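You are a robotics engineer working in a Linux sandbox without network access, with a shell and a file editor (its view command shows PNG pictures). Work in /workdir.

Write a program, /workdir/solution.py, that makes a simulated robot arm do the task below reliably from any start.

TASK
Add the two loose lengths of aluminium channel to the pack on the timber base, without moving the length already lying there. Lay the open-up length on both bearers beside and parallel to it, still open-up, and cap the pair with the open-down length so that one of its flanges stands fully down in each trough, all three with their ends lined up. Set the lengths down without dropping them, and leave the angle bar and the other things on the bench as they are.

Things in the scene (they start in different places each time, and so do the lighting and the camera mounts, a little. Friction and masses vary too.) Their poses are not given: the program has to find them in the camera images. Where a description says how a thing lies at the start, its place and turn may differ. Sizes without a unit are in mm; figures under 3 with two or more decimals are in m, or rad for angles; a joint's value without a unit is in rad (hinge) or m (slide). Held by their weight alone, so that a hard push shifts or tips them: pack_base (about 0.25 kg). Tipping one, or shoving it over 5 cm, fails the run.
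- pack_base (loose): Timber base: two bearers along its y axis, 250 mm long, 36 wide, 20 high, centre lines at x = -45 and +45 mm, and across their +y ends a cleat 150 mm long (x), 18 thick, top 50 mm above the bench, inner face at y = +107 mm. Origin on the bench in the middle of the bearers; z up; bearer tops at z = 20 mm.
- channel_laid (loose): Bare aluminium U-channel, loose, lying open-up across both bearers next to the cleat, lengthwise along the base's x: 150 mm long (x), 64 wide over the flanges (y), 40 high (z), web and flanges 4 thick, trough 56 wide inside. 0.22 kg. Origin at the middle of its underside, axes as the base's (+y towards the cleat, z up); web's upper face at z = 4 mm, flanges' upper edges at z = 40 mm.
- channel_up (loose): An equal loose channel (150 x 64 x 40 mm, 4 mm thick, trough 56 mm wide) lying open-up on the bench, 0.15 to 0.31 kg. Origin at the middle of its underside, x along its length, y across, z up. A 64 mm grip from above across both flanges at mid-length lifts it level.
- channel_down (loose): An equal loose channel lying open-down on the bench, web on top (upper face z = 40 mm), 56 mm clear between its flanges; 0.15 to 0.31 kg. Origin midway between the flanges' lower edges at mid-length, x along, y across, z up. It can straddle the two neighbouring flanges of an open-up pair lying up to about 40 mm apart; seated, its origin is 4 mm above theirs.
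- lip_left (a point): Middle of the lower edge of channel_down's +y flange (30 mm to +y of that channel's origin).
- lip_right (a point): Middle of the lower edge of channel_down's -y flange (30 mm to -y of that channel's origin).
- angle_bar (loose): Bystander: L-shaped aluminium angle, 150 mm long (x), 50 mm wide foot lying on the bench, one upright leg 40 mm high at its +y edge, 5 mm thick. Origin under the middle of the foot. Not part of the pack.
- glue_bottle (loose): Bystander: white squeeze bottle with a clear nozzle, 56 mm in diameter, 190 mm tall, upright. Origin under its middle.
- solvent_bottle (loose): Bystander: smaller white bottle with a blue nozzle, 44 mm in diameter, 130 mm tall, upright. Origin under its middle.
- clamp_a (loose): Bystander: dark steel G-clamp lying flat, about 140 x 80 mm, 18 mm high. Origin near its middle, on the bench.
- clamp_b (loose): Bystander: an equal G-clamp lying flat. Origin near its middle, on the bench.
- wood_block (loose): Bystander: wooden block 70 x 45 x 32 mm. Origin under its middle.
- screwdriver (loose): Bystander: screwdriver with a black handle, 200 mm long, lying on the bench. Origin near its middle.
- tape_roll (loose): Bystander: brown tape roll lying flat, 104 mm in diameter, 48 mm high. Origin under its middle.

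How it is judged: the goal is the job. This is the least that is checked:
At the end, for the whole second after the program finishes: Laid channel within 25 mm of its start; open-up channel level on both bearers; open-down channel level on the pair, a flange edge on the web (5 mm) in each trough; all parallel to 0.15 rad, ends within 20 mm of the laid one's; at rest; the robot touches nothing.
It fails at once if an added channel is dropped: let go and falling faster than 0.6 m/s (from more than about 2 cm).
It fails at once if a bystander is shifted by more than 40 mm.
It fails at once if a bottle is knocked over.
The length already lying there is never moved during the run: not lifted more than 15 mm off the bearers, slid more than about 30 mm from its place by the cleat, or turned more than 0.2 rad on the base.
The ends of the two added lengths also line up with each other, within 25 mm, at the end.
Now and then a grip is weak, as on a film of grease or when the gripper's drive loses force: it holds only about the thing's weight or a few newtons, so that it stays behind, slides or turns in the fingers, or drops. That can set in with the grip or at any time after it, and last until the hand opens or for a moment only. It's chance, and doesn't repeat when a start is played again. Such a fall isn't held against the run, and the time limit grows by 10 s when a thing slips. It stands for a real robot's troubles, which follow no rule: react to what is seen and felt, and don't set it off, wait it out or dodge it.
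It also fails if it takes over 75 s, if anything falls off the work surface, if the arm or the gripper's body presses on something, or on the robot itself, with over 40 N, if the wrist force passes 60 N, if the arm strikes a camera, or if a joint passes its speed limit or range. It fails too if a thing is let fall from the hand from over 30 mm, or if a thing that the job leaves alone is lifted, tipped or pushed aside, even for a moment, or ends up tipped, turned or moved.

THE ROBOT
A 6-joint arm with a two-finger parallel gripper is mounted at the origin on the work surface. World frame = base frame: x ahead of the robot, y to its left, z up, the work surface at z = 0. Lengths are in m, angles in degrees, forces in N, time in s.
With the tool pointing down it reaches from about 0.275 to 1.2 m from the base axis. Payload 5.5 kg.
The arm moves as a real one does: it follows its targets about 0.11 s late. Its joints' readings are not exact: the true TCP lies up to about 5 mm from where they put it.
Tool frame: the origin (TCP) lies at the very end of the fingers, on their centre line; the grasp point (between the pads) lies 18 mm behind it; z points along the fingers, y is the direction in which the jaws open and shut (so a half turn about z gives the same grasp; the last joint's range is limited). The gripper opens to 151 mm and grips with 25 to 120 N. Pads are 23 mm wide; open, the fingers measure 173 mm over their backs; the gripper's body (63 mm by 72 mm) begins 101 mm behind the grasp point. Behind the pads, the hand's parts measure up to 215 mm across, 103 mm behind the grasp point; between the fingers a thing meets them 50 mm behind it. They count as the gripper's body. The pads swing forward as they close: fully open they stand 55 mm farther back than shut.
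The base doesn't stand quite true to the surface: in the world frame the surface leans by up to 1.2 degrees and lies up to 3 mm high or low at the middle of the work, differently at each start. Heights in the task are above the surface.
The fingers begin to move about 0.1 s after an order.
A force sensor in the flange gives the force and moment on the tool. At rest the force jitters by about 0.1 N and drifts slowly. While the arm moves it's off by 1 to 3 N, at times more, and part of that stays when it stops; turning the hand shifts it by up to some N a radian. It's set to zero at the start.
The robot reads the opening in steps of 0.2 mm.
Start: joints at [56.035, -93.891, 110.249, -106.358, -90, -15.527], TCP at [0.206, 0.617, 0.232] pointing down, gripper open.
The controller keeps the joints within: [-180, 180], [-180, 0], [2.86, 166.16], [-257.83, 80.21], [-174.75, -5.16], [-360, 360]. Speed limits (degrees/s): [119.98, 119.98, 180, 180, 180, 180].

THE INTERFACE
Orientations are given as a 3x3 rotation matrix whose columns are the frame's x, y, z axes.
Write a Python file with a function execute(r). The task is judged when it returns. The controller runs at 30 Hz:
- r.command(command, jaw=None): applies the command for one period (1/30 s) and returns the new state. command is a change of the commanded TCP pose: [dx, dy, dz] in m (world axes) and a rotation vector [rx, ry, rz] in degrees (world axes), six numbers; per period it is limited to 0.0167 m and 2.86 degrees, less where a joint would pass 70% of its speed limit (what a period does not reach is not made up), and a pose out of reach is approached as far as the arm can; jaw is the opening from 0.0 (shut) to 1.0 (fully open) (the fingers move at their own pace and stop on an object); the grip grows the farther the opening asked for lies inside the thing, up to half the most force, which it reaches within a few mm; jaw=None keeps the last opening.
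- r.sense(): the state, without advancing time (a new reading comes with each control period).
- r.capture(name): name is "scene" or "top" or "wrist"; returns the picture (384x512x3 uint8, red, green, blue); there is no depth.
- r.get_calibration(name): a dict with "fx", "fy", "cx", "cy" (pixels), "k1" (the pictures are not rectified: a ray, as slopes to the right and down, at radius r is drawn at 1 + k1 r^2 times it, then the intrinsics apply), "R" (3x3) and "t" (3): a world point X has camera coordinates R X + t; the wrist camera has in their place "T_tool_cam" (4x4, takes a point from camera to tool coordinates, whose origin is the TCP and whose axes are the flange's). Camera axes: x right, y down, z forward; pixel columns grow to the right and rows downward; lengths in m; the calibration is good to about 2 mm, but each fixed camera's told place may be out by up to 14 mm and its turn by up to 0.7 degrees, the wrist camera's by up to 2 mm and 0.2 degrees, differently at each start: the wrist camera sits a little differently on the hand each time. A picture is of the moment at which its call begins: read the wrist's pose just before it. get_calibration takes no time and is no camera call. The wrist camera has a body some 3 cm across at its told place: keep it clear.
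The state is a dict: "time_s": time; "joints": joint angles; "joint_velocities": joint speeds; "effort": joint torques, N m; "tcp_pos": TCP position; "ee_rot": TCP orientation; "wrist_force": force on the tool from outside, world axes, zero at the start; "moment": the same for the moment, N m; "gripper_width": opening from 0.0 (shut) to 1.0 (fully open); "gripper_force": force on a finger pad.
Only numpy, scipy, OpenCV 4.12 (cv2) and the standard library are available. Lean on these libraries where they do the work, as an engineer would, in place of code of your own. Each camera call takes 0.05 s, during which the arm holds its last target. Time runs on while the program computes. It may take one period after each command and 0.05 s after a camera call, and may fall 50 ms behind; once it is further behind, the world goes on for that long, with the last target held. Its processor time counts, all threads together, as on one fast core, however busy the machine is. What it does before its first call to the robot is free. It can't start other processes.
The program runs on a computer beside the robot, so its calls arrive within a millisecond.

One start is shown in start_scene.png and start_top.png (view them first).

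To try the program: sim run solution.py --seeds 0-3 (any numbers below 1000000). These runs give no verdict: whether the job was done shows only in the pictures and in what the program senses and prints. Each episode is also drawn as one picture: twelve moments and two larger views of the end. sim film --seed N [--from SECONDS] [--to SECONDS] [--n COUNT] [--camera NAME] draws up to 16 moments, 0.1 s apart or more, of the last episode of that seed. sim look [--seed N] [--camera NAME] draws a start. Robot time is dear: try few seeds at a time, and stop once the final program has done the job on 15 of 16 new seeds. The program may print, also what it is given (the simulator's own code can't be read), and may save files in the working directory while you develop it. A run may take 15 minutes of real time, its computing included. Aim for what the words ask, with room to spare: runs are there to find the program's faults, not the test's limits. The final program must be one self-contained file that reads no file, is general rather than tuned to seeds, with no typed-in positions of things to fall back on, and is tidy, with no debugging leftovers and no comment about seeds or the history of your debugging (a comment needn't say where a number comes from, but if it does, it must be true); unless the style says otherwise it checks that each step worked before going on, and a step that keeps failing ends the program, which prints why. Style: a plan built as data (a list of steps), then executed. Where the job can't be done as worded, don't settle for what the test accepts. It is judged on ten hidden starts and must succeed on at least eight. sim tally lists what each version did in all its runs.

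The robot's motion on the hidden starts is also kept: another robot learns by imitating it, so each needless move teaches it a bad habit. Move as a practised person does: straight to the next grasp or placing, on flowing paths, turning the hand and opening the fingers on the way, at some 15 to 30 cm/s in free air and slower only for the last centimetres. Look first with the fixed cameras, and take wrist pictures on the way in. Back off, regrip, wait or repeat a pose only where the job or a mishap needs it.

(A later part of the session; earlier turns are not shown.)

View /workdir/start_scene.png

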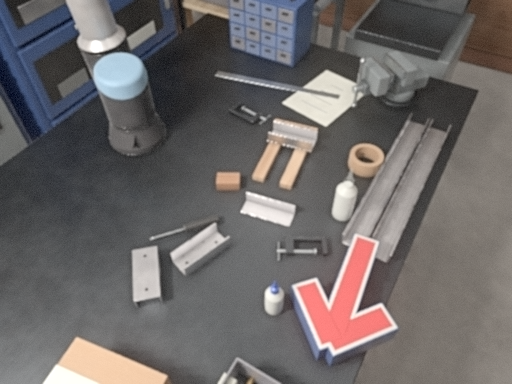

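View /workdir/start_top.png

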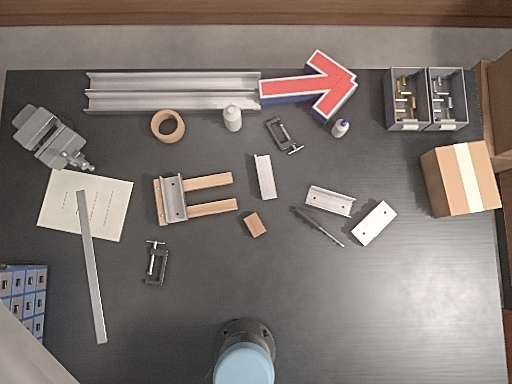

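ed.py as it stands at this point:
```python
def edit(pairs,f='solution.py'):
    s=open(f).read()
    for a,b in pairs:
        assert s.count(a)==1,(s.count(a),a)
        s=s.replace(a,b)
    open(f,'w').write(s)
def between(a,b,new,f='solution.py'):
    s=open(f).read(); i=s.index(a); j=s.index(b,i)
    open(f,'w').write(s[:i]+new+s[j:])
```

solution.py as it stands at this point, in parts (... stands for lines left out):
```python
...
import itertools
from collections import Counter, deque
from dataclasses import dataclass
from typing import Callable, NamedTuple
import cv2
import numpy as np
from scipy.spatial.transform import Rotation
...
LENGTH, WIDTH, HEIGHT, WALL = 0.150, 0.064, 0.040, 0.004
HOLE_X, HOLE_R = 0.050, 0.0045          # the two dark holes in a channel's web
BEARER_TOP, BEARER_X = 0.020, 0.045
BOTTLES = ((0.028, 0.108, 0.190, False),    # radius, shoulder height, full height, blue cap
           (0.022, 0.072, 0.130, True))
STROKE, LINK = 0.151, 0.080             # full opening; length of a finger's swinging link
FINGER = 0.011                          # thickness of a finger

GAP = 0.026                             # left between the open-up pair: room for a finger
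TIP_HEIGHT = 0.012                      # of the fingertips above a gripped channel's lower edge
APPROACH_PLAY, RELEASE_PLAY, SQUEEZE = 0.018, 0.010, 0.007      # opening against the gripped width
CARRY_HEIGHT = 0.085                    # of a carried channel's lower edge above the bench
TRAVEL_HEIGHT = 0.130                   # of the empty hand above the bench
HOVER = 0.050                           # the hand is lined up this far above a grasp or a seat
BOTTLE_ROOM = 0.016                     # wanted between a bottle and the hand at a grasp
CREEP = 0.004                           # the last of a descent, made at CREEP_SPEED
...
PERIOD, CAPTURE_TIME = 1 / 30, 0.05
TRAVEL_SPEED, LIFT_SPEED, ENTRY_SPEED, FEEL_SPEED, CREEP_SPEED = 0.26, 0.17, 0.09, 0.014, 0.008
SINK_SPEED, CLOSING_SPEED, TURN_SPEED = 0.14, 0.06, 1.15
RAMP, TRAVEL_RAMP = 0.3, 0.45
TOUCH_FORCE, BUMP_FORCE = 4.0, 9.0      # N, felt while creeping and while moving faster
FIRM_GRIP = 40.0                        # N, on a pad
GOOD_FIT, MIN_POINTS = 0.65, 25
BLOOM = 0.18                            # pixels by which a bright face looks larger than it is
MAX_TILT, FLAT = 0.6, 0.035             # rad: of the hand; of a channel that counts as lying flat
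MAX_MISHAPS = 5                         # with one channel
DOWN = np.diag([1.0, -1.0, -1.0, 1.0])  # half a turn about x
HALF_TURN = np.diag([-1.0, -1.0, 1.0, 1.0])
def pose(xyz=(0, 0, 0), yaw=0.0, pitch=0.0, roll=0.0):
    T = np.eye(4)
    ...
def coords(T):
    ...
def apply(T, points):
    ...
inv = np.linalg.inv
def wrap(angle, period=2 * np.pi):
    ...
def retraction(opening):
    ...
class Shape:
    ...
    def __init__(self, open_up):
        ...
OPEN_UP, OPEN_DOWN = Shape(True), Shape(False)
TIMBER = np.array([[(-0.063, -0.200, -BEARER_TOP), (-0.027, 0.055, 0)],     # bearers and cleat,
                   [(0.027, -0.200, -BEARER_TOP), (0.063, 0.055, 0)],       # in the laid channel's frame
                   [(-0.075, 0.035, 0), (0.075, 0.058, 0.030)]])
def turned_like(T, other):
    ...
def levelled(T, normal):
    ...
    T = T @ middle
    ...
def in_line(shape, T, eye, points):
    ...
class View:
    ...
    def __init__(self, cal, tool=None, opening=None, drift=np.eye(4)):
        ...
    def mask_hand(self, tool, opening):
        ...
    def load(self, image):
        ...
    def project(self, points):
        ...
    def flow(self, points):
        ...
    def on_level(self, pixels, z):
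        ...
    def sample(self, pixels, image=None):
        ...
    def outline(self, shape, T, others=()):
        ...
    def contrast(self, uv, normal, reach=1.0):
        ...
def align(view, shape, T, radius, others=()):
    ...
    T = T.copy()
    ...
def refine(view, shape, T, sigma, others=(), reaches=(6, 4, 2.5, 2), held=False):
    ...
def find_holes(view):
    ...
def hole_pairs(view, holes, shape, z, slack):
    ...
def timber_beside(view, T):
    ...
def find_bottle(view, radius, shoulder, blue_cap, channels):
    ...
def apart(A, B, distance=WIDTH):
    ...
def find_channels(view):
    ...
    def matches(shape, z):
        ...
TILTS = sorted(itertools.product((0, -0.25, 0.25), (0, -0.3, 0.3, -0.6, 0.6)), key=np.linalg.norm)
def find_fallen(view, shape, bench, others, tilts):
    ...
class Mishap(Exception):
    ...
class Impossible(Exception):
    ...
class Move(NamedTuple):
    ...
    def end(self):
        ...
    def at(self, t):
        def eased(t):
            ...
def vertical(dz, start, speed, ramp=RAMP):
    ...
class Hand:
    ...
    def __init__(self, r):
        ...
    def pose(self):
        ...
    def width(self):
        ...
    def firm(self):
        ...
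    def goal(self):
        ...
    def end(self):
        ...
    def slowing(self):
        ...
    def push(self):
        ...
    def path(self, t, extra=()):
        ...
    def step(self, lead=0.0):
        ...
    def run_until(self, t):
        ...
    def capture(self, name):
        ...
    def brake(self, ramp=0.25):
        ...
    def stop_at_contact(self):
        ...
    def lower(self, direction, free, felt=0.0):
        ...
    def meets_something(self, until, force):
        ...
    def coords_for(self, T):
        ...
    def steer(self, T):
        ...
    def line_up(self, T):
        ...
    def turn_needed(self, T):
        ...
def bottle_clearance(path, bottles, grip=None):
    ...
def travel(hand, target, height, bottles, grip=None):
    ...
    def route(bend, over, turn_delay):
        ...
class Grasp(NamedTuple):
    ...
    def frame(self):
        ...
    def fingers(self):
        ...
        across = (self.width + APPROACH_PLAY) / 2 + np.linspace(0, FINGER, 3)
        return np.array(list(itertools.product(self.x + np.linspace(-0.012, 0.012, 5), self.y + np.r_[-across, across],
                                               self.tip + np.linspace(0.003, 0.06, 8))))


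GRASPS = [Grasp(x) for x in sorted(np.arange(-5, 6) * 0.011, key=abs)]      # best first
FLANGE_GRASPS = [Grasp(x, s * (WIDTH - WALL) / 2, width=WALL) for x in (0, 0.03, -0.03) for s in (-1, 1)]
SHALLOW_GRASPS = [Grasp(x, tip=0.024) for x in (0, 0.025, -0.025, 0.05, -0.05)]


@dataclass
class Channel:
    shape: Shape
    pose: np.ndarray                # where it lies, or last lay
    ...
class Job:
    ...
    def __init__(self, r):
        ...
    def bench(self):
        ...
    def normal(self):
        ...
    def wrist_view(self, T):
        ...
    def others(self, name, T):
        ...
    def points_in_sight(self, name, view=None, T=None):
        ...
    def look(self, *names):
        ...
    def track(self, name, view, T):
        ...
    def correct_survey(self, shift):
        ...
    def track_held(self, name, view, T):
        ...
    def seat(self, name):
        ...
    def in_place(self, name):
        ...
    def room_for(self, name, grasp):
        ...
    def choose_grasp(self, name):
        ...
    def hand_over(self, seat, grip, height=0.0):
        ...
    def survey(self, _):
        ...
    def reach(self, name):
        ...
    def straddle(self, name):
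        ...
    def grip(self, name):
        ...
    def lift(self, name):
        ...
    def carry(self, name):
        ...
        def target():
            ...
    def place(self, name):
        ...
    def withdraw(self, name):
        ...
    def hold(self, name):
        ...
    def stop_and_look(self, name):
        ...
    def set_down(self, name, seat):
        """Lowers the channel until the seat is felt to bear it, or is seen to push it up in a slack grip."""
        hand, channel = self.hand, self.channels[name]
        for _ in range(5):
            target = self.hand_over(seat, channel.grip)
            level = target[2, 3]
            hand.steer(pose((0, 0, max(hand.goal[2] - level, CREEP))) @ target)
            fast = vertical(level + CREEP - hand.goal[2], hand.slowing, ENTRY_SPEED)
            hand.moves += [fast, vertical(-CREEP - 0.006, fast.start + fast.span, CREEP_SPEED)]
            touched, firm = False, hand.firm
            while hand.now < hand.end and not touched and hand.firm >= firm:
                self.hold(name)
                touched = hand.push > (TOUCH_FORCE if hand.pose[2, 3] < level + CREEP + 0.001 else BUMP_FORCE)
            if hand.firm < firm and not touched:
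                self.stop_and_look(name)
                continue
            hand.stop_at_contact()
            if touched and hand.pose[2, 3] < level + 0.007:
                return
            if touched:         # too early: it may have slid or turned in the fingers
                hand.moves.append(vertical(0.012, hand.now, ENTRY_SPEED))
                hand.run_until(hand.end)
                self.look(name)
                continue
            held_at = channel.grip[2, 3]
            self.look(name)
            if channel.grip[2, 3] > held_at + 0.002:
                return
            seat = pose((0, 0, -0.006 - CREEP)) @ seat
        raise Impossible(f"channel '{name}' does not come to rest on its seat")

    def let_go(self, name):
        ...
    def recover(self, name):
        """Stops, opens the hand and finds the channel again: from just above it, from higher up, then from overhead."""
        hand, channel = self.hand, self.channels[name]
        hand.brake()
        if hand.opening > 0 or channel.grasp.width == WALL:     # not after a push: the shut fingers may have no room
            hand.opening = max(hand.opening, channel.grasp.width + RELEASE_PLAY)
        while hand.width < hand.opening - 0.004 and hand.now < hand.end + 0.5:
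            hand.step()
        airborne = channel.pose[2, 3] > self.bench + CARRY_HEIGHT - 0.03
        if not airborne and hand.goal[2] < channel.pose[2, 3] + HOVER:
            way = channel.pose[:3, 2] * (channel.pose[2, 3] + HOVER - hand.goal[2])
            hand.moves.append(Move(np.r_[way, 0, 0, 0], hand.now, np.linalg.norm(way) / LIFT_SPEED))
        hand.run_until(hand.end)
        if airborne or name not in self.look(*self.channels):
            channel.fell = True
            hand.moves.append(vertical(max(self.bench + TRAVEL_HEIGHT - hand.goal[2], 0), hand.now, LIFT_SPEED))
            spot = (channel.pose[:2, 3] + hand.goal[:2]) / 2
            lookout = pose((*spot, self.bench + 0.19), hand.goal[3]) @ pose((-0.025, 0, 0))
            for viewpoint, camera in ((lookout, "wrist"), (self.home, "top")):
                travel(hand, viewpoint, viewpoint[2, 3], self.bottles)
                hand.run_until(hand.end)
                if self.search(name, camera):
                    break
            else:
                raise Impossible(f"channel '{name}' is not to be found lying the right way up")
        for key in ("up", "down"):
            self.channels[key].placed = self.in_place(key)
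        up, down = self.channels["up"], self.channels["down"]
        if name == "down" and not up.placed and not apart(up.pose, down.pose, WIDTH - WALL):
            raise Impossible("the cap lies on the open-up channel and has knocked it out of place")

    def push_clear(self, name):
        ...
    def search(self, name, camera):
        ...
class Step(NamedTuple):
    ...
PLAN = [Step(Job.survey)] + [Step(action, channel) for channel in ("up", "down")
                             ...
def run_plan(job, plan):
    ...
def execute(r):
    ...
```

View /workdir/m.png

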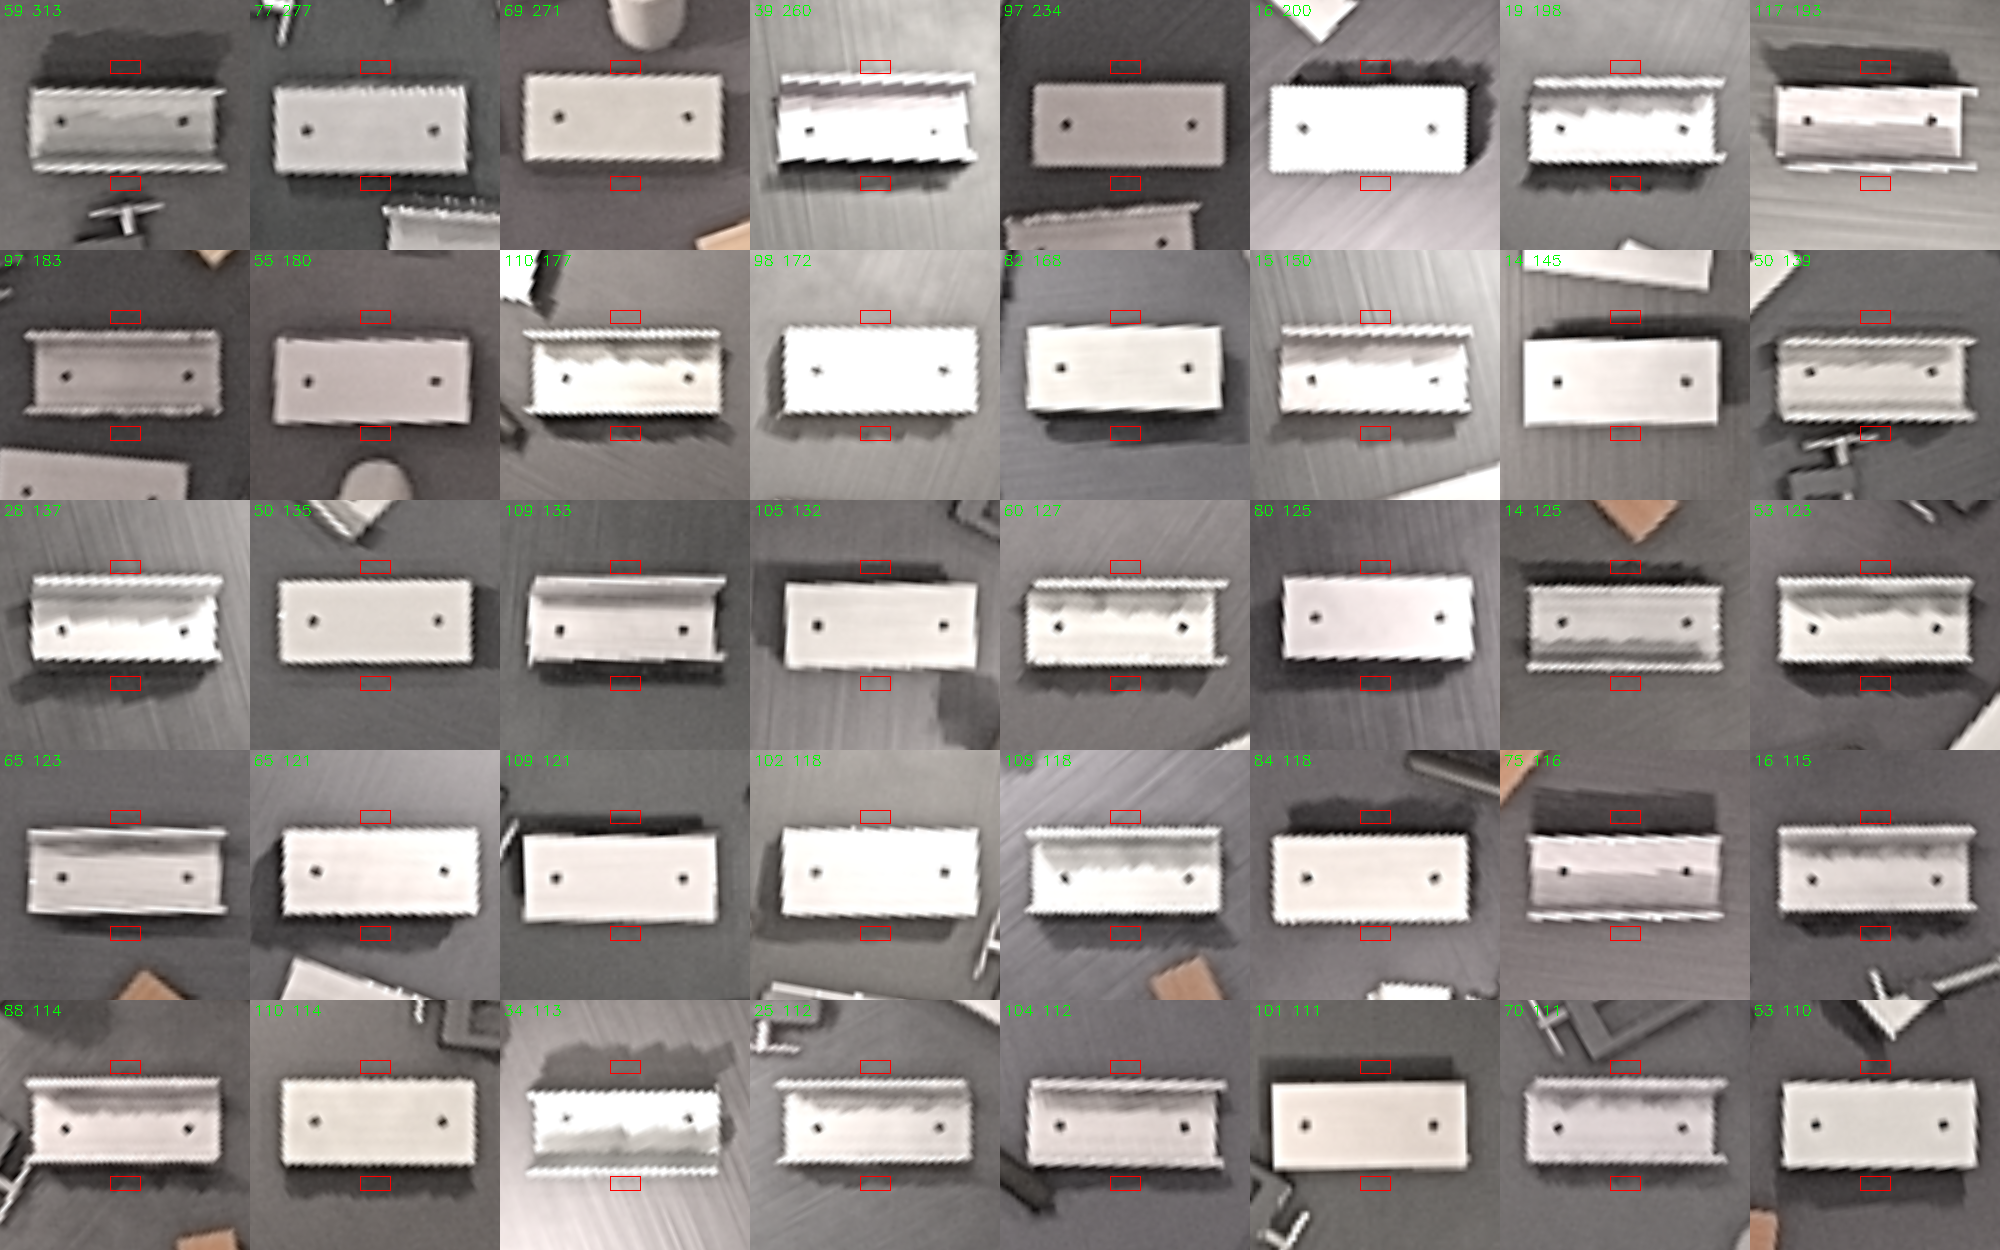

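```bash
cd /workdir; python3 - <<'E'
from ed import *
edit([
("TIP_HEIGHT = 0.012 ","TIP_HEIGHT = 0.016 "),
("Grasp(x, tip=0.024)","Grasp(x, tip=0.026)"),
("""                hand.run_until(hand.end)
                if self.search""","""                hand.run_until(hand.now + 0.5)
                hand.opening = WIDTH + APPROACH_PLAY
                hand.run_until(hand.end)
                if self.search"""),
])
E
cat -n solution.py; awk 'length>120' solution.py | wc -l
```

```text
     1	"""Adds two lengths of aluminium channel to the pack on the timber base.
     2	
     3	The overhead camera finds the channels and the bottles. On the way in, wrist pictures correct the
     4	channels' poses by fitting their outlines. The hand's path is a sum of overlapping smooth moves, so
     5	corrections blend in without a stop. The job itself is the list of steps in PLAN.
     6	"""
     7	import itertools
     8	from collections import Counter, deque
     9	from dataclasses import dataclass
    10	from typing import Callable, NamedTuple
    11	
    12	import cv2
    13	import numpy as np
    14	from scipy.spatial.transform import Rotation
    15	
    16	cv2.setNumThreads(1)
    17	
    18	# ---------------------------------------------------------------- sizes (m)
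    19	
    20	LENGTH, WIDTH, HEIGHT, WALL = 0.150, 0.064, 0.040, 0.004
    21	HOLE_X, HOLE_R = 0.050, 0.0045          # the two dark holes in a channel's web
    22	BEARER_TOP, BEARER_X = 0.020, 0.045
    23	BOTTLES = ((0.028, 0.108, 0.190, False),    # radius, shoulder height, full height, blue cap
    24	           (0.022, 0.072, 0.130, True))
    25	STROKE, LINK = 0.151, 0.080             # full opening; length of a finger's swinging link
    26	FINGER = 0.011                          # thickness of a finger
    27	
    28	GAP = 0.026                             # left between the open-up pair: room for a finger
    29	TIP_HEIGHT = 0.016                      # of the fingertips above a gripped channel's lower edge
    30	APPROACH_PLAY, RELEASE_PLAY, SQUEEZE = 0.018, 0.010, 0.007      # opening against the gripped width
    31	CARRY_HEIGHT = 0.085                    # of a carried channel's lower edge above the bench
    32	TRAVEL_HEIGHT = 0.130                   # of the empty hand above the bench
    33	HOVER = 0.050                           # the hand is lined up this far above a grasp or a seat
    34	BOTTLE_ROOM = 0.016                     # wanted between a bottle and the hand at a grasp
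    35	CREEP = 0.004                           # the last of a descent, made at CREEP_SPEED
    36	
    37	# ---------------------------------------------------------------- speeds (m/s, rad/s), times (s), limits
    38	
    39	PERIOD, CAPTURE_TIME = 1 / 30, 0.05
    40	TRAVEL_SPEED, LIFT_SPEED, ENTRY_SPEED, FEEL_SPEED, CREEP_SPEED = 0.26, 0.17, 0.09, 0.014, 0.008
    41	SINK_SPEED, CLOSING_SPEED, TURN_SPEED = 0.14, 0.06, 1.15
    42	RAMP, TRAVEL_RAMP = 0.3, 0.45
    43	TOUCH_FORCE, BUMP_FORCE = 4.0, 9.0      # N, felt while creeping and while moving faster
    44	FIRM_GRIP = 40.0                        # N, on a pad
    45	GOOD_FIT, MIN_POINTS = 0.65, 25
    46	BLOOM = 0.18                            # pixels by which a bright face looks larger than it is
    47	MAX_TILT, FLAT = 0.6, 0.035             # rad: of the hand; of a channel that counts as lying flat
    48	MAX_MISHAPS = 5                         # with one channel
    49	
    50	DOWN = np.diag([1.0, -1.0, -1.0, 1.0])  # half a turn about x
    51	HALF_TURN = np.diag([-1.0, -1.0, 1.0, 1.0])
    52	
    53	
    54	# ---------------------------------------------------------------- geometry
    55	
    56	def pose(xyz=(0, 0, 0), yaw=0.0, pitch=0.0, roll=0.0):
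    57	    T = np.eye(4)
    58	    T[:3, :3] = Rotation.from_euler("ZYX", [yaw, pitch, roll]).as_matrix()
    59	    T[:3, 3] = xyz
    60	    return T
    61	
    62	
    63	def coords(T):
    64	    """x, y, z, yaw, pitch, roll of a pose."""
    65	    return np.r_[T[:3, 3], Rotation.from_matrix(T[:3, :3]).as_euler("ZYX")]
    66	
    67	
    68	def apply(T, points):
    69	    return np.asarray(points) @ T[:3, :3].T + T[:3, 3]
    70	
    71	
    72	inv = np.linalg.inv
    73	
    74	
    75	def wrap(angle, period=2 * np.pi):
    76	    return (angle + period / 2) % period - period / 2
    77	
    78	
    79	def retraction(opening):
    80	    """How far behind the TCP the fingertips stand at this opening."""
    81	    return LINK - np.sqrt(LINK ** 2 - (opening / 2) ** 2)
    82	
    83	
    84	class Shape:
    85	    """A channel lying one way up: its plates, and the outline of its bright, upward faces."""
    86	
    87	    def __init__(self, open_up):
    88	        x, y, inner = LENGTH / 2, WIDTH / 2, WIDTH / 2 - WALL
    89	        web = (0.0, WALL) if open_up else (HEIGHT - WALL, HEIGHT)
    90	        self.hole_z = web[1]
    91	        self.boxes = np.array([[(-x, -y, web[0]), (x, y, web[1])],
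    92	                               [(-x, -y, 0), (x, -inner, HEIGHT)],
    93	                               [(-x, inner, 0), (x, y, HEIGHT)]])
    94	        rows = []       # point, direction along the edge, direction off the bright face
    95	        for s in (-1, 1):
    96	            rows += [((u, s * y, HEIGHT), (1, 0, 0), (0, s, 0)) for u in np.linspace(-0.07, 0.07, 20)]
    97	            rows += [((s * x, v, self.hole_z), (0, 1, 0), (s, 0, 0)) for v in np.linspace(-0.025, 0.025, 12)]
    98	            for a in np.arange(8) * np.pi / 4:
    99	                c, n = np.cos(a), np.sin(a)
   100	                rows.append(((s * HOLE_X + HOLE_R * c, HOLE_R * n, self.hole_z), (-n, c, 0), (-c, -n, 0)))
   101	            for t in (-1, 1):
   102	                rows.append(((s * x, t * (y - WALL / 2), HEIGHT), (0, 1, 0), (s, 0, 0)))
   103	                if open_up:
   104	                    rows += [((s * x, t * inner, z), (0, 0, 1), (s, 0, 0)) for z in np.linspace(0.010, 0.035, 4)]
   105	        self.points, self.along, self.outward = np.array(rows, float).transpose(1, 0, 2)
   106	        self.on_hole = np.hypot(np.abs(self.points[:, 0]) - HOLE_X, self.points[:, 1]) < 2 * HOLE_R
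   107	        self.lift = np.where(self.along[:, 2:] == 0, [0, 0, 1.0], self.points * [0, -1 / inner, 0])
   108	
   109	
   110	OPEN_UP, OPEN_DOWN = Shape(True), Shape(False)
   111	TIMBER = np.array([[(-0.063, -0.200, -BEARER_TOP), (-0.027, 0.055, 0)],     # bearers and cleat,
   112	                   [(0.027, -0.200, -BEARER_TOP), (0.063, 0.055, 0)],       # in the laid channel's frame
   113	                   [(-0.075, 0.035, 0), (0.075, 0.058, 0.030)]])
   114	
   115	
   116	def turned_like(T, other):
   117	    """A channel looks the same turned end for end: this is its pose the same way round as the other pose."""
   118	    return T if T[:3, 0] @ other[:3, 0] > 0 else T @ HALF_TURN
   119	
   120	
   121	def levelled(T, normal):
   122	    """The channel's pose, tipped about its middle so that its z axis is the normal."""
   123	    middle = pose((0, 0, HEIGHT / 2))
   124	    T = T @ middle
   125	    T[:3, :3] = Rotation.from_rotvec(np.cross(T[:3, 2], normal)).as_matrix() @ T[:3, :3]
   126	    return T @ inv(middle)
   127	
   128	
   129	def in_line(shape, T, eye, points):
   130	    """For which points the line of sight meets the channel in front of them, and for which behind them."""
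   131	    back = inv(T)
   132	    p = apply(back, points)[:, None, None]
   133	    d = apply(back, eye) - p
   134	    t = (shape.boxes - p) / np.where(np.abs(d) < 1e-9, 1e-9, d)
   135	    enter, leave = t.min(2).max(2), t.max(2).min(2)
   136	    return ((enter < leave) & (leave > 0)).any(1), ((enter < leave) & (leave <= 0)).any(1)
   137	
   138	
   139	# ---------------------------------------------------------------- vision
   140	
   141	class View:
   142	    """A camera at a known pose, with its picture once one is taken."""
   143	
   144	    def __init__(self, cal, tool=None, opening=None, drift=np.eye(4)):
   145	        self.drift = drift          # how the world has moved past the camera in the last period
   146	        self.K = np.array([[cal["fx"], 0, cal["cx"]], [0, cal["fy"], cal["cy"]], [0, 0, 1]])
   147	        self.dist = np.array([cal["k1"], 0, 0, 0])
   148	        self.free = np.ones((384, 512), np.uint8)
   149	        if tool is None:
   150	            self.to_cam = np.eye(4)
   151	            self.to_cam[:3, :3], self.to_cam[:3, 3] = cal["R"], cal["t"]
   152	        else:
   153	            self.to_cam = inv(tool @ np.array(cal["T_tool_cam"]))
   154	            self.mask_hand(tool, opening)
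   155	        self.eye = inv(self.to_cam)[:3, 3]
   156	
   157	    def mask_hand(self, tool, opening):
   158	        h, z = opening / 2, -retraction(opening)
   159	        parts = [[(0.018, y, top) for y in (-0.045, 0.045) for top in (-0.138, -0.170)]]        # body
   160	        for s in (-1, 1):                                                                       # finger, links
   161	            parts.append([(x, s * y, z - dz) for x in (-0.012, 0.012) for y in (h, h + FINGER) for dz in (0, 0.045)])
   162	            parts.append([(0.015, s * (h + 0.005), z - 0.048), (0.021, s * (h + 0.035), z - 0.068),
   163	                          (-0.023, s * (h + 0.036), z - 0.064), (0.016, s * 0.006, -0.130),
   164	                          (0.0, s * 0.045, -0.140)])
   165	        for part in parts:
   166	            hull = cv2.convexHull(self.project(apply(tool, part)).round().astype(np.int32))
   167	            cv2.fillConvexPoly(self.free, hull, 0)
   168	        self.free = cv2.erode(self.free, np.ones((9, 9), np.uint8))
   169	
   170	    def load(self, image):
   171	        """Bare metal is bright and colourless, which sets it off from both bench and timber."""
   172	        self.image = image
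   173	        red, green, blue = cv2.split(image)
   174	        least, most = cv2.min(cv2.min(red, green), blue), cv2.max(cv2.max(red, green), blue)
   175	        self.metal = least.astype(np.float32) - 0.5 * (most - least).astype(np.float32)
   176	        self.smooth = cv2.GaussianBlur(self.metal, (0, 0), 0.7)
   177	        return self
   178	
   179	    def project(self, points):
   180	        c = apply(self.to_cam, points)
   181	        ray = np.clip(c[..., :2] / np.maximum(c[..., 2:], 1e-3), -1.1, 1.1)
   182	        ray = ray * (1 + self.dist[0] * (ray ** 2).sum(-1, keepdims=True))
   183	        return ray * np.diag(self.K)[:2] + self.K[:2, 2]
   184	
   185	    def flow(self, points):
   186	        """How fast the points move across the picture, in pixels a second."""
   187	        return (self.project(apply(self.drift, points)) - self.project(points)) / PERIOD
   188	
   189	    def on_level(self, pixels, z):
   190	        """Where the rays through the pixels meet height z."""
   191	        rays = cv2.undistortPoints(np.asarray(pixels, float).reshape(-1, 1, 2), self.K, self.dist)[:, 0]
   192	        rays = np.c_[rays, np.ones(len(rays))] @ self.to_cam[:3, :3]
   193	        return self.eye + rays * ((z - self.eye[2]) / rays[:, 2:])
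   194	
   195	    def sample(self, pixels, image=None):
   196	        image = self.smooth if image is None else image
   197	        return cv2.remap(image, pixels.astype(np.float32), None, cv2.INTER_LINEAR, borderMode=cv2.BORDER_REPLICATE)
   198	
   199	    def outline(self, shape, T, others=()):
   200	        """The outline's points in sight: their indices, pixels and outward normals in the picture."""
   201	        points = apply(T, shape.points)
   202	        uv = self.project(points)
   203	        along = self.project(apply(T, shape.points + 1e-3 * shape.along)) - uv
   204	        outward = self.project(apply(T, shape.points + 1e-3 * shape.outward)) - uv
   205	        stretch = np.linalg.norm(along, axis=1, keepdims=True)
   206	        normal = along[:, ::-1] * [1, -1] / np.maximum(stretch, 1e-9)
   207	        normal *= np.sign((normal * outward).sum(1, keepdims=True))
   208	        u, v = np.clip(uv, 0, [511, 383]).round().astype(int).T
   209	        seen = (u > 4) & (u < 507) & (v > 4) & (v < 379) & (self.free[v, u] > 0) & (stretch[:, 0] > 0.15 * stretch.max())
   210	        seen &= ((shape.lift @ T[:3, :3].T) * (self.eye - points)).sum(1) > 0
   211	        lifted = apply(T, shape.points + 2e-4 * shape.lift)
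   212	        for other_shape, other_T in ((shape, T), *others):
   213	            seen &= ~in_line(other_shape, other_T, self.eye, lifted)[0]
   214	        index = np.flatnonzero(seen)
   215	        return index, uv[index], normal[index]
   216	
   217	    def contrast(self, uv, normal, reach=1.0):
   218	        """From -1 to 1: how clearly it is brighter inside an edge than outside."""
   219	        inside, outside = self.sample(uv - reach * normal), self.sample(uv + reach * normal)
   220	        return np.clip((inside - outside) / 30.0, -1, 1)
   221	
   222	
   223	def align(view, shape, T, radius, others=()):
   224	    """Slides the channel, level, by up to the radius to where its outline suits the picture best."""
   225	    index, uv, normal = view.outline(shape, T, others)
   226	    if len(index) < MIN_POINTS:
   227	        return T
   228	    centre = T[:3, 3] + [0, 0, HEIGHT / 2]
   229	    pixel = view.project(centre)
   230	    scale = view.K[0, 0] / np.linalg.norm(centre - view.eye)
   231	    steps = np.arange(-int(radius * scale / 3), int(radius * scale / 3) + 1) * 3.0
   232	    shifts = np.stack(np.meshgrid(steps, steps), -1).reshape(-1, 2)
   233	    scores = view.contrast((uv + shifts[:, None]).astype(np.float32), normal.astype(np.float32), 2.5).mean(1)
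   234	    scores -= 0.05 * np.linalg.norm(shifts, axis=1) / (radius * scale)
   235	    T = T.copy()
   236	    T[:3, 3] += view.on_level(pixel + shifts[scores.argmax()], centre[2])[0] - centre
   237	    return T
   238	
   239	
   240	def refine(view, shape, T, sigma, others=(), reaches=(6, 4, 2.5, 2), held=False):
   241	    """Fits the outline to the picture's edges. Returns the pose and its score from 0 to 1.
   242	
   243	    sigma is the doubt about the given pose: shifts along, then turns about, the channel's own axes.
   244	    The camera's motion smears a bright face outwards; by how much is fitted as a seventh unknown.
   245	    An edge with another channel behind it may be faint or reversed, and so counts for little in the score.
   246	    """
   247	    prior, stiffness = T, np.diag(1 / np.square([*sigma, 0.006]))
   248	    swelling = 0.004            # s of the picture's motion
   249	    backed = np.zeros(len(shape.points), bool)
   250	    for other in others:
   251	        backed |= in_line(*other, view.eye, apply(T, shape.points))[1] & ~shape.on_hole
   252	    for reach in reaches:
   253	        index, uv, normal = view.outline(shape, T, others)
   254	        if len(index) < MIN_POINTS:
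   255	            return T, 0.0
   256	        smear = np.abs((view.flow(apply(T, shape.points[index])) * normal).sum(1)) * (not held)
   257	        spread = np.hypot(1, 0.006 * smear)
   258	        offsets = np.arange(-reach - 1, reach + 1.01, 0.5)
   259	        profile = view.sample(uv[:, None] + (offsets + BLOOM + swelling * smear[:, None])[..., None] * normal[:, None])
   260	        slope = profile[:, :-2] - profile[:, 2:]
   261	        slope = np.where(backed[index, None], np.abs(slope), slope)
   262	        peak = (slope[:, 1:-1] * np.exp(-0.5 * (offsets[2:-2] / reach) ** 2)
< truncated lines 263-874 >
...ax(hand.opening - CLOSING_SPEED * PERIOD, closed)
   875	            hand.step()
   876	        hand.opening = closed
   877	        x, y, z, yaw, pitch, _ = coords(inv(hand.pose) @ channel.pose)
   878	        channel.grip = pose((x, np.copysign(channel.grasp.y, y), z), np.pi * round(yaw / np.pi), pitch)
   879	
   880	    def lift(self, name):
   881	        """Starts the lift and sees that the channel comes along; if the grip fails, it is put back to be gripped anew."""
   882	        hand, channel = self.hand, self.channels[name]
   883	        gripped, start = channel.grip, hand.pose[2, 3]
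   884	        hand.moves.append(vertical(max(self.bench + CARRY_HEIGHT - channel.pose[2, 3], HOVER), hand.now, LIFT_SPEED))
   885	        while hand.firm and hand.pose[2, 3] < start + 0.018:
   886	            self.hold(name)
   887	        if hand.firm:
   888	            self.look(name)
   889	            if hand.firm and abs(channel.grip - gripped)[2, 3] < 0.006 and channel.grip[:3, 2] @ gripped[:3, 2] > np.cos(0.1):
   890	                return
   891	        self.stop_and_look(name)
   892	        if (hand.pose @ channel.grip - channel.pose)[2, 3] > 0.002:
   893	            self.set_down(name, channel.pose)
   894	        self.let_go(name)
   895	        raise Mishap("the grip went slack")
   896	
   897	    def carry(self, name):
   898	        """Takes the channel to above its seat. It is measured before it gets to the pack, and if the grip slackens."""
   899	        hand, channel = self.hand, self.channels[name]
   900	        watched = (name, "laid") if name == "up" else (name,)
   901	
   902	        def target():
   903	            return self.hand_over(self.seat(name), channel.grip, HOVER)
   904	
   905	        travel(hand, target(), self.bench + CARRY_HEIGHT - channel.grip[2, 3], self.bottles, channel.grip)
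   906	        arrival = hand.slowing
   907	        next_look = arrival - 0.6 if name == "down" else np.inf
   908	        while hand.now < arrival - 2 * PERIOD:
   909	            self.hold(name)
   910	            if not hand.firm:
   911	                next_look = min(next_look, hand.now + 0.25)
   912	            if hand.now > next_look:
   913	                self.look(*watched)
   914	                hand.steer(target())
   915	                next_look = np.inf
   916	        if name == "up":
   917	            if not any("laid" in self.look(*watched) or self.channels["laid"].close_up for _ in range(5)):
   918	                raise Impossible("the wrist camera does not find the laid channel")
   919	            hand.line_up(target())
   920	
   921	    def place(self, name):
   922	        """Starts down, measures the channel against the pack once more when the hand has stopped going sideways, and sets it down."""
   923	        hand = self.hand
   924	        lined_up = hand.end
   925	        hand.lower(-self.normal, HOVER - 0.012)
   926	        firm = hand.firm
   927	        while hand.now < lined_up - PERIOD and hand.firm >= firm:
   928	            self.hold(name)
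   929	        if hand.firm >= firm:
   930	            self.look(name, "laid")
   931	        if hand.firm < firm:
   932	            self.stop_and_look(name)
   933	        self.set_down(name, self.seat(name))
   934	        self.let_go(name)
   935	
   936	    def withdraw(self, name):
   937	        """Starts the fingers up out of the pack and sees that the channel lies as it should."""
   938	        hand = self.hand
   939	        start = hand.pose[2, 3]
   940	        hand.moves.append(vertical(self.bench + TRAVEL_HEIGHT - hand.goal[2], hand.now, LIFT_SPEED))
   941	        while hand.pose[2, 3] < start + 0.018:
   942	            hand.step()
   943	        pack = ("up", "laid") if name == "up" else ("down", "up", "laid")
   944	        if not any(name in self.look(*pack) and self.in_place(name) for _ in range(3)):
   945	            self.channels[name].fell = True
   946	            raise Mishap("it does not lie as it should")
   947	        self.channels[name].placed = True
   948	
   949	    # -- parts of steps
   950	
   951	    def hold(self, name):
   952	        """Runs one period with the channel in the hand, and notices if the fingers close on nothing."""
   953	        hand, channel = self.hand, self.channels[name]
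   954	        hand.step()
   955	        if hand.width < channel.grasp.width - 0.003:
   956	            lost, channel.grip = hand.pose @ channel.grip, None
   957	            if apart(lost, channel.pose, 0.015):
   958	                channel.pose = lost if apart(lost, self.seat(name), 0.015) else self.seat(name)
   959	                channel.fell, channel.blocked = True, ()
   960	            raise Mishap("it slipped out of the fingers")
   961	
   962	    def stop_and_look(self, name):
   963	        """The grip has slackened: sees how the channel now hangs before moving it any closer to anything."""
   964	        hand = self.hand
   965	        hand.brake(0.12)
   966	        stopped = hand.end + 0.1
   967	        while hand.now < stopped:
   968	            self.hold(name)
   969	        self.look(name)
   970	
   971	    def set_down(self, name, seat):
   972	        """Lowers the channel until the seat is felt to bear it, or is seen to push it up in a slack grip."""
   973	        hand, channel = self.hand, self.channels[name]
   974	        for _ in range(5):
   975	            target = self.hand_over(seat, channel.grip)
   976	            level = target[2, 3]
   977	            hand.steer(pose((0, 0, max(hand.goal[2] - level, CREEP))) @ target)
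   978	            fast = vertical(level + CREEP - hand.goal[2], hand.slowing, ENTRY_SPEED)
   979	            hand.moves += [fast, vertical(-CREEP - 0.006, fast.start + fast.span, CREEP_SPEED)]
   980	            touched, firm = False, hand.firm
   981	            while hand.now < hand.end and not touched and hand.firm >= firm:
   982	                self.hold(name)
   983	                touched = hand.push > (TOUCH_FORCE if hand.pose[2, 3] < level + CREEP + 0.001 else BUMP_FORCE)
   984	            if hand.firm < firm and not touched:
   985	                self.stop_and_look(name)
   986	                continue
   987	            hand.stop_at_contact()
   988	            if touched and hand.pose[2, 3] < level + 0.007:
   989	                return
   990	            if touched:         # too early: it may have slid or turned in the fingers
   991	                hand.moves.append(vertical(0.012, hand.now, ENTRY_SPEED))
   992	                hand.run_until(hand.end)
   993	                self.look(name)
   994	                continue
   995	            held_at = channel.grip[2, 3]
   996	            self.look(name)
   997	            if channel.grip[2, 3] > held_at + 0.002:
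   998	                return
   999	            seat = pose((0, 0, -0.006 - CREEP)) @ seat
  1000	        raise Impossible(f"channel '{name}' does not come to rest on its seat")
  1001	
  1002	    def let_go(self, name):
  1003	        hand, channel = self.hand, self.channels[name]
  1004	        channel.pose, channel.grip, channel.blocked = hand.pose @ channel.grip, None, ()
  1005	        hand.opening, deadline = channel.grasp.width + RELEASE_PLAY, hand.now + 1.0
  1006	        while hand.width < channel.grasp.width + RELEASE_PLAY / 2:
  1007	            if hand.now > deadline:
  1008	                raise Impossible("the fingers do not open")
  1009	            hand.step()
  1010	
  1011	    # -- mishaps
  1012	
  1013	    def recover(self, name):
  1014	        """Stops, opens the hand and finds the channel again: from just above it, from higher up, then from overhead."""
  1015	        hand, channel = self.hand, self.channels[name]
  1016	        hand.brake()
  1017	        if hand.opening > 0 or channel.grasp.width == WALL:     # not after a push: the shut fingers may have no room
  1018	            hand.opening = max(hand.opening, channel.grasp.width + RELEASE_PLAY)
  1019	        while hand.width < hand.opening - 0.004 and hand.now < hand.end + 0.5:
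  1020	            hand.step()
  1021	        airborne = channel.pose[2, 3] > self.bench + CARRY_HEIGHT - 0.03
  1022	        if not airborne and hand.goal[2] < channel.pose[2, 3] + HOVER:
  1023	            way = channel.pose[:3, 2] * (channel.pose[2, 3] + HOVER - hand.goal[2])
  1024	            hand.moves.append(Move(np.r_[way, 0, 0, 0], hand.now, np.linalg.norm(way) / LIFT_SPEED))
  1025	        hand.run_until(hand.end)
  1026	        if airborne or name not in self.look(*self.channels):
  1027	            channel.fell = True
  1028	            hand.moves.append(vertical(max(self.bench + TRAVEL_HEIGHT - hand.goal[2], 0), hand.now, LIFT_SPEED))
  1029	            spot = (channel.pose[:2, 3] + hand.goal[:2]) / 2
  1030	            lookout = pose((*spot, self.bench + 0.19), hand.goal[3]) @ pose((-0.025, 0, 0))
  1031	            for viewpoint, camera in ((lookout, "wrist"), (self.home, "top")):
  1032	                travel(hand, viewpoint, viewpoint[2, 3], self.bottles)
  1033	                hand.run_until(hand.now + 0.5)
  1034	                hand.opening = WIDTH + APPROACH_PLAY
  1035	                hand.run_until(hand.end)
  1036	                if self.search(name, camera):
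  1037	                    break
  1038	            else:
  1039	                raise Impossible(f"channel '{name}' is not to be found lying the right way up")
  1040	        for key in ("up", "down"):
  1041	            self.channels[key].placed = self.in_place(key)
  1042	        up, down = self.channels["up"], self.channels["down"]
  1043	        if name == "down" and not up.placed and not apart(up.pose, down.pose, WIDTH - WALL):
  1044	            raise Impossible("the cap lies on the open-up channel and has knocked it out of place")
  1045	
  1046	    def push_clear(self, name):
  1047	        """Pushes a hemmed-in channel along its length with shut fingers, until an end stands out to be gripped."""
  1048	        hand, channel = self.hand, self.channels[name]
  1049	        spots = [Grasp(s * (LENGTH / 2 + 0.019), tip=0.020, width=0.0) for s in (-1, 1)]
  1050	        spots = [spot for spot in spots if self.room_for(name, spot)
  1051	                 and bottle_clearance(coords(channel.pose @ spot.frame)[None], self.bottles)[0] > 0]
  1052	        if not spots or channel.pose[2, 2] < np.cos(0.2):
  1053	            raise Impossible(f"there is no room for the fingers at channel '{name}'")
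  1054	        neighbour = min((T for _, T in self.others(name, None)), key=lambda T: np.linalg.norm((T - channel.pose)[:2, 3]))
  1055	        lag = apply(inv(channel.pose), neighbour[:3, 3])[0]
  1056	        spot = max(spots, key=lambda spot: spot.x * lag)
  1057	        stroke = -np.sign(spot.x) * np.clip(0.042 - np.sign(spot.x) * lag, 0.015, 0.06)
  1058	        above = self.hand_over(channel.pose @ spot.frame, np.eye(4), HOVER)
  1059	        travel(hand, above, self.bench + TRAVEL_HEIGHT, self.bottles)
  1060	        hand.opening = 0.0
  1061	        hand.run_until(hand.end)
  1062	        along = channel.pose[:3, 0]
  1063	        hand.lower(-channel.pose[:3, 2], HOVER - 0.02, 0.02)
  1064	        if hand.meets_something(hand.end, TOUCH_FORCE + 1):
  1065	            raise Mishap("a finger came down on something")
  1066	        for way, speed in ((along * (stroke + np.sign(stroke) * 0.007), 0.03), (-along * np.sign(stroke) * 0.004, 0.03)):
  1067	            hand.moves.append(Move(np.r_[way, 0, 0, 0], hand.end, np.linalg.norm(way) / speed))
  1068	        rest = hand.state["wrist_force"]
  1069	        while hand.now < hand.end:
  1070	            hand.step()
  1071	            if np.linalg.norm(np.subtract(hand.state["wrist_force"], rest)) > BUMP_FORCE:
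  1072	                hand.brake(0.1)
  1073	                break
  1074	        channel.pose, channel.blocked = channel.pose @ pose((stroke, 0, 0)), ()
  1075	
  1076	    def search(self, name, camera):
  1077	        """Looks for a fallen channel in the whole picture, having first accounted for the other two."""
  1078	        channel = self.channels[name]
  1079	        T, image = self.hand.capture(camera)
  1080	        channel.pose = pose((0, 0, -1.0))       # out of the way until it is found
  1081	        if camera == "wrist":
  1082	            view, error = self.wrist_view(T).load(image), np.eye(4)
  1083	            for key in self.channels.keys() - {name}:
  1084	                self.track(key, view, T)
  1085	        else:
  1086	            view, error = View(self.cal[camera]).load(image), pose(self.overhead_error)
  1087	        others = [(shape, inv(error) @ S) for shape, S in self.others(name, T)]
  1088	        tilts = TILTS if camera == "wrist" else TILTS[:1]
  1089	        found, score = find_fallen(view, channel.shape, self.bench - error[2, 3], others, tilts)
  1090	        if score < 0.9:
  1091	            overturned = OPEN_UP if channel.shape is OPEN_DOWN else OPEN_DOWN
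  1092	            if find_fallen(view, overturned, self.bench - error[2, 3], others, tilts)[1] > max(score, 0.85):
  1093	                raise Impossible(f"channel '{name}' has landed the wrong way up")
  1094	        if score < GOOD_FIT + 0.07:
  1095	            return False
  1096	        channel.pose, channel.close_up = error @ found, camera == "wrist"
  1097	        return True
  1098	
  1099	
  1100	class Step(NamedTuple):
  1101	    action: Callable
  1102	    channel: str = None
  1103	
  1104	
  1105	PLAN = [Step(Job.survey)] + [Step(action, channel) for channel in ("up", "down")
  1106	                             for action in (Job.reach, Job.straddle, Job.grip, Job.lift,
  1107	                                            Job.carry, Job.place, Job.withdraw)]
  1108	
  1109	
  1110	def run_plan(job, plan):
  1111	    """Runs the steps in turn. After a mishap it starts over with the first channel that is not in its place."""
  1112	    mishaps, index = Counter(), 0
  1113	    while index < len(plan):
  1114	        action, name = plan[index]
  1115	        try:
  1116	            if name is None or not job.channels[name].placed:
  1117	                action(job, name)
  1118	            index += 1
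  1119	        except Mishap as mishap:
  1120	            print(f"{action.__name__} {name or ''}: {mishap}")
  1121	            mishaps[name] += 1
  1122	            if mishaps[name] > MAX_MISHAPS:
  1123	                raise Impossible(f"step '{action.__name__}' keeps failing: {mishap}")
  1124	            if name is not None:
  1125	                job.recover(name)
  1126	            index = 0 if name is None else 1
  1127	
  1128	
  1129	def execute(r):
  1130	    job = Job(r)
  1131	    try:
  1132	        run_plan(job, PLAN)
  1133	        print("Done: both channels lie in the pack.")
  1134	    except Impossible as reason:
  1135	        print(f"Stopped: {reason}.")
  1136	        job.hand.brake()
  1137	    job.hand.run_until(job.hand.end + 0.1)
13
```

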